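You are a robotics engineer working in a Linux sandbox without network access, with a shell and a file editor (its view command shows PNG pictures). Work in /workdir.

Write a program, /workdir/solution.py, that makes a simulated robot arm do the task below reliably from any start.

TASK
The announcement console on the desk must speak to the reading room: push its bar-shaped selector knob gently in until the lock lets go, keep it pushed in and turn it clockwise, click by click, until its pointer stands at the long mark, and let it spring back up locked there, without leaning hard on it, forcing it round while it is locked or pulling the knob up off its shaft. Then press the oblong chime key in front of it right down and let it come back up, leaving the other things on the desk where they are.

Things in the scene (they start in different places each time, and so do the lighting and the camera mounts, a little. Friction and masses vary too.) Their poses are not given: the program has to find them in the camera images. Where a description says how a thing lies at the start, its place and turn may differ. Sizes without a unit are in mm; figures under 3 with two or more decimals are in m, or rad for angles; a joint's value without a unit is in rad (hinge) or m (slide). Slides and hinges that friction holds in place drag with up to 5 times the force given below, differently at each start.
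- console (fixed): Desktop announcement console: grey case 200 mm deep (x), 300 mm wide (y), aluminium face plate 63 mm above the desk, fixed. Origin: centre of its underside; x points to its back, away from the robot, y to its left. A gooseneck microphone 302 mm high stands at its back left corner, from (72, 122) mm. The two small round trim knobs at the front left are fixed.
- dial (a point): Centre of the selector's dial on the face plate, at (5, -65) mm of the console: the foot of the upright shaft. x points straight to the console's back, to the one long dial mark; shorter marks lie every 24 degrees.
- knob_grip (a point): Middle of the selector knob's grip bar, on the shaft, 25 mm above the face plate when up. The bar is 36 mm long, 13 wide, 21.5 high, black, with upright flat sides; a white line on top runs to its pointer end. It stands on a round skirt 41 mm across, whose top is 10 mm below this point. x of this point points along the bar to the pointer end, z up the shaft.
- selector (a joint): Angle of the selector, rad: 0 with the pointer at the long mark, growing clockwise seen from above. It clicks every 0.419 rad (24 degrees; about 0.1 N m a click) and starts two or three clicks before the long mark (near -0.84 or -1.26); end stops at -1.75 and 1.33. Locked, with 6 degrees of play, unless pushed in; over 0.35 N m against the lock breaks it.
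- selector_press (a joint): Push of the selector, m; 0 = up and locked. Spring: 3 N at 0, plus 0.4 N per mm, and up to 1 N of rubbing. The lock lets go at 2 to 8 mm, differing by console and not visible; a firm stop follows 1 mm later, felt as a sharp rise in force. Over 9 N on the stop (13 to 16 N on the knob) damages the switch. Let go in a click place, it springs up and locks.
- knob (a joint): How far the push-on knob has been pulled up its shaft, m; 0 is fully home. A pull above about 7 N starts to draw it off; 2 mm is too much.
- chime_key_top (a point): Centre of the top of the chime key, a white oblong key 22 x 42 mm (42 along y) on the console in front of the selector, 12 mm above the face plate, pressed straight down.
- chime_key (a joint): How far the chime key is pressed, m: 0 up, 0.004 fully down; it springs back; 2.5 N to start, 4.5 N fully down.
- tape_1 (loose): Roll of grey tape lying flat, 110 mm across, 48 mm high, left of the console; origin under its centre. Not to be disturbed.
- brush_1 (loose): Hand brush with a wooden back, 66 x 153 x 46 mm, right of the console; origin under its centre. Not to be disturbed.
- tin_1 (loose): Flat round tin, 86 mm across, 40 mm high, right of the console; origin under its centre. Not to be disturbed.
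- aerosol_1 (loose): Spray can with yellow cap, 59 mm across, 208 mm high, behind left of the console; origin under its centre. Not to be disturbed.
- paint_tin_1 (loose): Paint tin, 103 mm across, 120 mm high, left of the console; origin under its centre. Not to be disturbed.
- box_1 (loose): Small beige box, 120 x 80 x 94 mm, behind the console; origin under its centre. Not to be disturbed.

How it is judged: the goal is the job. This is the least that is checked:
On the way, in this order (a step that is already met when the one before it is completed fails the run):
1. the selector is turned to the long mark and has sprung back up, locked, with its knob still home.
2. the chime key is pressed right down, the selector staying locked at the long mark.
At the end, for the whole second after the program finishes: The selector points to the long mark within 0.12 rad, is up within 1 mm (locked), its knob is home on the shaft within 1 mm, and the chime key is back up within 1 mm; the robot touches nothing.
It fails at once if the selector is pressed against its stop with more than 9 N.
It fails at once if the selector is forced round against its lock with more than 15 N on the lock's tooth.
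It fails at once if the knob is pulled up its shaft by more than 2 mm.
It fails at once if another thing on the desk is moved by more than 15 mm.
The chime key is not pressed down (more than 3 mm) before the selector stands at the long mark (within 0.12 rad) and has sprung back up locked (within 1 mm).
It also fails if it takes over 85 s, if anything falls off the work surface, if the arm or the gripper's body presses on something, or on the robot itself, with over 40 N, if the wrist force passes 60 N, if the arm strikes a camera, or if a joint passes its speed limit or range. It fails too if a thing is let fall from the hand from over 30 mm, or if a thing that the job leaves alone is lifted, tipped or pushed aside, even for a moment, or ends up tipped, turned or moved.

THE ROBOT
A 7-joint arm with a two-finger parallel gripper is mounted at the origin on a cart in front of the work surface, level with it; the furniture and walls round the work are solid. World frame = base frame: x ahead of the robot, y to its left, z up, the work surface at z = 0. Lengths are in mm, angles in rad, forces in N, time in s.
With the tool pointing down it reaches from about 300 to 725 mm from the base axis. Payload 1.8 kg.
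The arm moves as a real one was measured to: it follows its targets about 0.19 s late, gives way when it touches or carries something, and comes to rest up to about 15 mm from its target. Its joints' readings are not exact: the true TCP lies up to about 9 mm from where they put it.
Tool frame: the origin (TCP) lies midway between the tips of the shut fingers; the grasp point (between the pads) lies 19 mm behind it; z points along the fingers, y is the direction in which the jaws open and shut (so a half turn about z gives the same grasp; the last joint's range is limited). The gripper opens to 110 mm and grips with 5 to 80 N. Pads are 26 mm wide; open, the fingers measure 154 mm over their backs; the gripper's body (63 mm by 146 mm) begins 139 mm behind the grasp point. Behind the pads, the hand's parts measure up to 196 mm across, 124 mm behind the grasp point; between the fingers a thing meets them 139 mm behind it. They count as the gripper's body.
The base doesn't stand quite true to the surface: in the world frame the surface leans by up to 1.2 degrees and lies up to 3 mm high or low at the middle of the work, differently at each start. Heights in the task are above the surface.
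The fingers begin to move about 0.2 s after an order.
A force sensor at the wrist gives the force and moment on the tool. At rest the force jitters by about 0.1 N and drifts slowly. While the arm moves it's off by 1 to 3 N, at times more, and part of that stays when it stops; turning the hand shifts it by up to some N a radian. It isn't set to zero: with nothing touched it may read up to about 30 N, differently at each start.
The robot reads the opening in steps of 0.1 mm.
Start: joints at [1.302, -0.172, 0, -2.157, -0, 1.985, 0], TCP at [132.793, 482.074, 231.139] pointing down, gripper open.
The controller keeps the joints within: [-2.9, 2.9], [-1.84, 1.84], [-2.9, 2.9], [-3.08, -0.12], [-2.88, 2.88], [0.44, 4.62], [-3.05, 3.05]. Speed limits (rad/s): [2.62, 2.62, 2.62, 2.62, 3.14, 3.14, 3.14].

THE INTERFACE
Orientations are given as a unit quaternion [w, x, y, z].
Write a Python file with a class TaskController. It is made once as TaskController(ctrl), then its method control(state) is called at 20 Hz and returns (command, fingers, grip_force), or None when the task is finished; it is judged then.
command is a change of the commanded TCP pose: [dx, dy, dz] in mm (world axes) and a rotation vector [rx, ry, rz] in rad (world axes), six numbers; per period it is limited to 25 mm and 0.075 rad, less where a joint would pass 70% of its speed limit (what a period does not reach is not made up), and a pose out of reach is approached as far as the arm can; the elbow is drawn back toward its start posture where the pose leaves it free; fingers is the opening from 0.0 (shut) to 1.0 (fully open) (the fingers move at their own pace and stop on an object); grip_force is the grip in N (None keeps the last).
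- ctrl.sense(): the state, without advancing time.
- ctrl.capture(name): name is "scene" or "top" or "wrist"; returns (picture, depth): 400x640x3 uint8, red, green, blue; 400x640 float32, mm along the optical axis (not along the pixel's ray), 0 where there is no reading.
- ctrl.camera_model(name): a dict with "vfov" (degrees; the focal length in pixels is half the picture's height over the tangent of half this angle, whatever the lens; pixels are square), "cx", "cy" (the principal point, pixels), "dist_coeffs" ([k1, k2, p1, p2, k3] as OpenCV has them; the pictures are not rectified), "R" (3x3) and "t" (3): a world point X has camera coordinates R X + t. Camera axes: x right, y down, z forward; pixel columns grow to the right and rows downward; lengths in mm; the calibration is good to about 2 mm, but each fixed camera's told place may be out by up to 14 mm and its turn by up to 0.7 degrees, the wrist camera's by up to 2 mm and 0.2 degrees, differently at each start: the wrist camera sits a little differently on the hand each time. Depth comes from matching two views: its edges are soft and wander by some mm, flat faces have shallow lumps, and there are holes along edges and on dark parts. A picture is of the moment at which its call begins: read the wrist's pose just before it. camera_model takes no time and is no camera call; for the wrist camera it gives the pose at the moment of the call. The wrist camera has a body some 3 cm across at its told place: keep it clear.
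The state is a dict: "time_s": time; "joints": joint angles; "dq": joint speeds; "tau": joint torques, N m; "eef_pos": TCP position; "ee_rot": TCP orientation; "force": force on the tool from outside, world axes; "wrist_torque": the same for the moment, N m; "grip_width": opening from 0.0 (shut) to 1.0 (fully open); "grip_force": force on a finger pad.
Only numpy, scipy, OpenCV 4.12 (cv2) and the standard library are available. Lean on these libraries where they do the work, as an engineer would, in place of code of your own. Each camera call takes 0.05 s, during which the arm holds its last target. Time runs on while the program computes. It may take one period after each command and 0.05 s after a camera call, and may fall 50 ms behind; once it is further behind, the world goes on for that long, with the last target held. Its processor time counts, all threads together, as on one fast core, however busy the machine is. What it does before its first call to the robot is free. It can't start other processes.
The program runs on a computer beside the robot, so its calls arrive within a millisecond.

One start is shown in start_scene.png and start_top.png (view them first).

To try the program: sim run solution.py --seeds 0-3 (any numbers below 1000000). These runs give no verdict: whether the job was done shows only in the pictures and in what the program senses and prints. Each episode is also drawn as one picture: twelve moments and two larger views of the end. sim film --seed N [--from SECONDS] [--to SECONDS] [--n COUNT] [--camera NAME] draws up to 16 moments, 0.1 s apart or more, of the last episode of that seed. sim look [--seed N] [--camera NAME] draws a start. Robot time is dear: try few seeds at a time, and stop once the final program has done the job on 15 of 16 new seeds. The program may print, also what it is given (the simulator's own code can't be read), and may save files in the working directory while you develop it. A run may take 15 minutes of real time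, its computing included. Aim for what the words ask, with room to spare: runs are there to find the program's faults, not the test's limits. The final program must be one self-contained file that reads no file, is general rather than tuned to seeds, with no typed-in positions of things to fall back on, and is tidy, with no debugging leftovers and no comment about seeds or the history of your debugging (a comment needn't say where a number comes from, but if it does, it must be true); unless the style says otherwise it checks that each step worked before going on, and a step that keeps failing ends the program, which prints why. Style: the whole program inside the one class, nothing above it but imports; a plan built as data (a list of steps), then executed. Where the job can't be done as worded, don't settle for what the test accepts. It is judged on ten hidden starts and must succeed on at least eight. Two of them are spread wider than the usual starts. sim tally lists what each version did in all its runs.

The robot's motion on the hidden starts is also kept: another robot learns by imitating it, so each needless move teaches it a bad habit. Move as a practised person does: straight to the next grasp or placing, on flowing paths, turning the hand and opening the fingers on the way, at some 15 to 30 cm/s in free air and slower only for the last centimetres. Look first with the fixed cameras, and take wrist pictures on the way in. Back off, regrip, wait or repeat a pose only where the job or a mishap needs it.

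View /workdir/start_scene.png

View /workdir/start_top.png

```bash
cd /workdir; ls -la; sim --help; sim run --help; sim look --help; sim film --help; nproc; python3 -V
```

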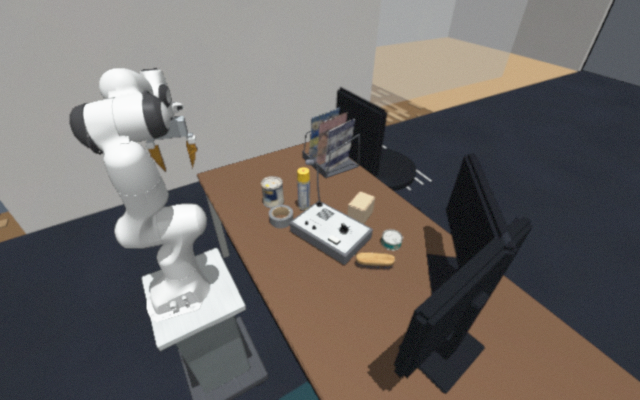

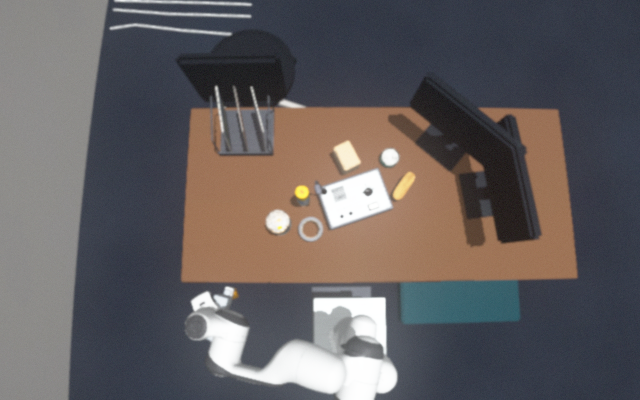

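```text
total 752
drwxr-xr-x  3 agent agent   4096 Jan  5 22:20 .
drwxr-xr-x 23 root  root    4096 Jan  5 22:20 ..
drwxr-xr-x  2 agent agent   4096 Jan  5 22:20 pics
-rw-r--r--  1 agent agent 382571 Jan  1  1970 start_scene.png
-rw-r--r--  1 agent agent 369709 Jan  1  1970 start_top.png
usage: sim [-h] {run,look,film,tally} ...

positional arguments:
  {run,look,film,tally}

options:
  -h, --help            show this help message and exit
usage: sim run [-h] [--seeds SEEDS] [--film] program

positional arguments:
  program

options:
  -h, --help     show this help message and exit
  --seeds SEEDS
  --film
usage: sim look [-h] [--seed SEED] [--camera CAMERA]

options:
  -h, --help       show this help message and exit
  --seed SEED
  --camera CAMERA
usage: sim film [-h] [--seed SEED] [--from START] [--to STOP] [--n N]
                [--camera CAMERA]

options:
  -h, --help       show this help message and exit
  --seed SEED
  --from START
  --to STOP
  --n N
  --camera CAMERA
4
Python 3.13.15
```

```bash
cd /workdir; mkdir -p d; cat > probe0.py <<'E'
import numpy as np, pickle, time
class TaskController:
    def __init__(s, ctrl):
        s.c=ctrl
    def control(s, st):
        o={'st':st}
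        for n in ('scene','top','wrist'):
            o[n]=(s.c.camera_model(n),)+tuple(s.c.capture(n))
        np.set_printoptions(precision=3,suppress=True)
        print(st); print([o[n][0] for n in ('scene','top','wrist')])
        pickle.dump(o,open('d/p0_%d.pkl'%int(abs(o['top'][0]['t'][0]*1000)),'wb'))
        return None
E
sim run probe0.py --seeds 0-3; ls d pics
```

```text
seed 0: ran (1.45 s)
  peaks (forces smoothed over 0.04 s; joint_speed as a share of its limit): {'wrist_N': 0.05, 'joint_speed': 0.0}
  printed:
    {'time_s': 0.0, 'joints': array([ 1.302, -0.173, -0.001, -2.156,  0.   ,  1.985,  0.   ]), 'dq': array([-0.003, -0.   , -0.002,  0.   ,  0.002,  0.003,  0.   ]), 'tau': array([ -0.01 , -27.08 ,  -0.125,  24.814,   0.756,   2.532,  -0.007]), 'eef_pos': array([133.285, 482.512, 232.006]), 'ee_rot': array([-0.001,  0.796,  0.606,  0.001]), 'force': array([  5.767,  11.19 , -18.75 ]), 'wrist_torque': array([ 0.286, -0.367, -0.133]), 'grip_force': 0.0, 'grip_width': 0.9995294117647058}
    [{'vfov': 65.29604915934848, 'cx': 317.2222662224639, 'cy': 201.405815352022, 'dist_coeffs': array([-0.045,  0.   ,  0.   ,  0.   ,  0.   ]), 'R': array([[ 0.86 , -0.509, -0.038],
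           [-0.34 , -0.515, -0.787],
           [ 0.381,  0.689, -0.616]]), 't': array([-440.05 ,  324.599, 1132.785])}, {'vfov': 55.91706348053056, 'cx': 317.00062474086087, 'cy': 196.55756931104537, 'dist_coeffs': array([-0.08,  0.  ,  0.  ,  0.  ,  0.  ]), 'R': array([[-0.003, -1.   , -0.01 ],
           [-0.984,  0.005, -0.178],
           [ 0.178,  0.009, -0.984]]), 't': array([ 141.66 ,  615.127, 1632.313])}, {'vfov': 63.75270144951056, 'cx': 321.7024480833554, 'cy': 194.82493615104144, 'dist_coeffs': array([-0.051,  0.   ,  0.   ,  0.   ,  0.   ]), 'R': array([[ 0.964, -0.266,  0.   ],
           [-0.259, -0.939,  0.224],
           [-0.059, -0.216, -0.975]]), 't': array([  2.533, 459.138, 570.59 ])}]
seed 1: ran (1.45 s)
  peaks (forces smoothed over 0.04 s; joint_speed as a share of its limit): {'wrist_N': 0.08, 'joint_speed': 0.0}
  printed:
    {'time_s': 0.0, 'joints': array([ 1.302, -0.173, -0.001, -2.156,  0.   ,  1.985, -0.   ]), 'dq': array([-0.002,  0.001,  0.003,  0.002,  0.002,  0.001,  0.001]), 'tau': array([ -0.353, -26.598,  -0.526,  24.925,   0.747,   2.585,  -0.008]), 'eef_pos': array([133.286, 482.521, 231.993]), 'ee_rot': array([-0.001,  0.796,  0.606,  0.001]), 'force': array([  1.695, -10.593,  -4.833]), 'wrist_torque': array([-0.122,  0.026, -0.114]), 'grip_force': 0.0, 'grip_width': 0.9995294117647058}
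    [{'vfov': 65.29604915934848, 'cx': 317.2222662224639, 'cy': 201.405815352022, 'dist_coeffs': array([-0.045,  0.   ,  0.   ,  0.   ,  0.   ]), 'R': array([[ 0.865, -0.502, -0.017],
           [-0.327, -0.536, -0.778],
           [ 0.382,  0.678, -0.628]]), 't': array([-467.634,  336.499, 1107.024])}, {'vfov': 55.91706348053056, 'cx': 317.00062474086087, 'cy': 196.55756931104537, 'dist_coeffs': array([-0.08,  0.  ,  0.  ,  0.  ,  0.  ]), 'R': array([[-0.019, -1.   , -0.002],
           [-0.989,  0.019, -0.143],
           [ 0.143, -0.   , -0.99 ]]), 't': array([ 147.513,  571.567, 1642.464])}, {'vfov': 63.75270144951056, 'cx': 321.7024480833554, 'cy': 194.82493615104144, 'dist_coeffs': array([-0.051,  0.   ,  0.   ,  0.   ,  0.   ]), 'R': array([[ 0.964, -0.266,  0.   ],
           [-0.259, -0.939,  0.224],
           [-0.059, -0.216, -0.975]]), 't': array([  2.533, 459.14 , 570.589])}]
seed 2: ran (1.45 s)
  peaks (forces smoothed over 0.04 s; joint_speed as a share of its limit): {'wrist_N': 0.06, 'joint_speed': 0.0}
  printed:
    {'time_s': 0.0, 'joints': array([ 1.302, -0.173, -0.001, -2.156, -0.   ,  1.985,  0.   ]), 'dq': array([ 0.002,  0.001,  0.002, -0.002,  0.001,  0.001,  0.   ]), 'tau': array([  0.075, -27.186,  -0.032,  24.789,   0.762,   2.521,  -0.015]), 'eef_pos': array([133.287, 482.524, 232.005]), 'ee_rot': array([-0.001,  0.796,  0.606,  0.001]), 'force': array([ -0.43 ,  -4.098, -16.071]), 'wrist_torque': array([ 0.121,  0.233, -0.064]), 'grip_force': 0.0, 'grip_width': 0.9995294117647058}
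    [{'vfov': 65.29604915934848, 'cx': 317.2222662224639, 'cy': 201.405815352022, 'dist_coeffs': array([-0.045,  0.   ,  0.   ,  0.   ,  0.   ]), 'R': array([[ 0.869, -0.495, -0.003],
           [-0.306, -0.532, -0.789],
           [ 0.389,  0.687, -0.614]]), 't': array([-449.759,  303.705, 1125.563])}, {'vfov': 55.91706348053056, 'cx': 317.00062474086087, 'cy': 196.55756931104537, 'dist_coeffs': array([-0.08,  0.  ,  0.  ,  0.  ,  0.  ]), 'R': array([[-0.03 , -0.999, -0.024],
           [-0.983,  0.034, -0.182],
           [ 0.183,  0.018, -0.983]]), 't': array([ 150.245,  599.696, 1654.675])}, {'vfov': 63.75270144951056, 'cx': 321.7024480833554, 'cy': 194.82493615104144, 'dist_coeffs': array([-0.051,  0.   ,  0.   ,  0.   ,  0.   ]), 'R': array([[ 0.964, -0.266,  0.   ],
           [-0.259, -0.939,  0.224],
           [-0.06 , -0.216, -0.975]]), 't': array([  2.536, 459.134, 570.592])}]
seed 3: ran (1.45 s)
  peaks (forces smoothed over 0.04 s; joint_speed as a share of its limit): {'wrist_N': 0.07, 'joint_speed': 0.0}
  printed:
    {'time_s': 0.0, 'joints': array([ 1.302, -0.173, -0.001, -2.156,  0.   ,  1.985,  0.   ]), 'dq': array([ 0.   ,  0.002, -0.001, -0.002,  0.   , -0.002, -0.   ]), 'tau': array([  0.578, -27.078,   0.554,  24.803,   0.794,   2.533,  -0.009]), 'eef_pos': array([133.343, 482.502, 232.002]), 'ee_rot': array([-0.001,  0.796,  0.606,  0.001]), 'force': array([ 5.259, -0.06 ,  0.415]), 'wrist_torque': array([ 0.   , -0.072, -0.043]), 'grip_force': 0.0, 'grip_width': 0.9995294117647058}
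    [{'vfov': 65.29604915934848, 'cx': 317.2222662224639, 'cy': 201.405815352022, 'dist_coeffs': array([-0.045,  0.   ,  0.   ,  0.   ,  0.   ]), 'R': array([[ 0.882, -0.47 ,  0.038],
           [-0.262, -0.556, -0.789],
           [ 0.392,  0.686, -0.614]]), 't': array([-455.367,  293.707, 1111.987])}, {'vfov': 55.91706348053056, 'cx': 317.00062474086087, 'cy': 196.55756931104537, 'dist_coeffs': array([-0.08,  0.  ,  0.  ,  0.  ,  0.  ]), 'R': array([[-0.012, -1.   , -0.005],
           [-0.983,  0.013, -0.184],
           [ 0.185,  0.003, -0.983]]), 't': array([ 126.168,  590.077, 1644.67 ])}, {'vfov': 63.75270144951056, 'cx': 321.7024480833554, 'cy': 194.82493615104144, 'dist_coeffs': array([-0.051,  0.   ,  0.   ,  0.   ,  0.   ]), 'R': array([[ 0.964, -0.266,  0.   ],
           [-0.259, -0.939,  0.224],
           [-0.06 , -0.216, -0.975]]), 't': array([  2.54 , 459.135, 570.591])}]
4 run
d:
p0_126167.pkl
p0_141659.pkl
p0_147513.pkl
p0_150244.pkl

pics:
```

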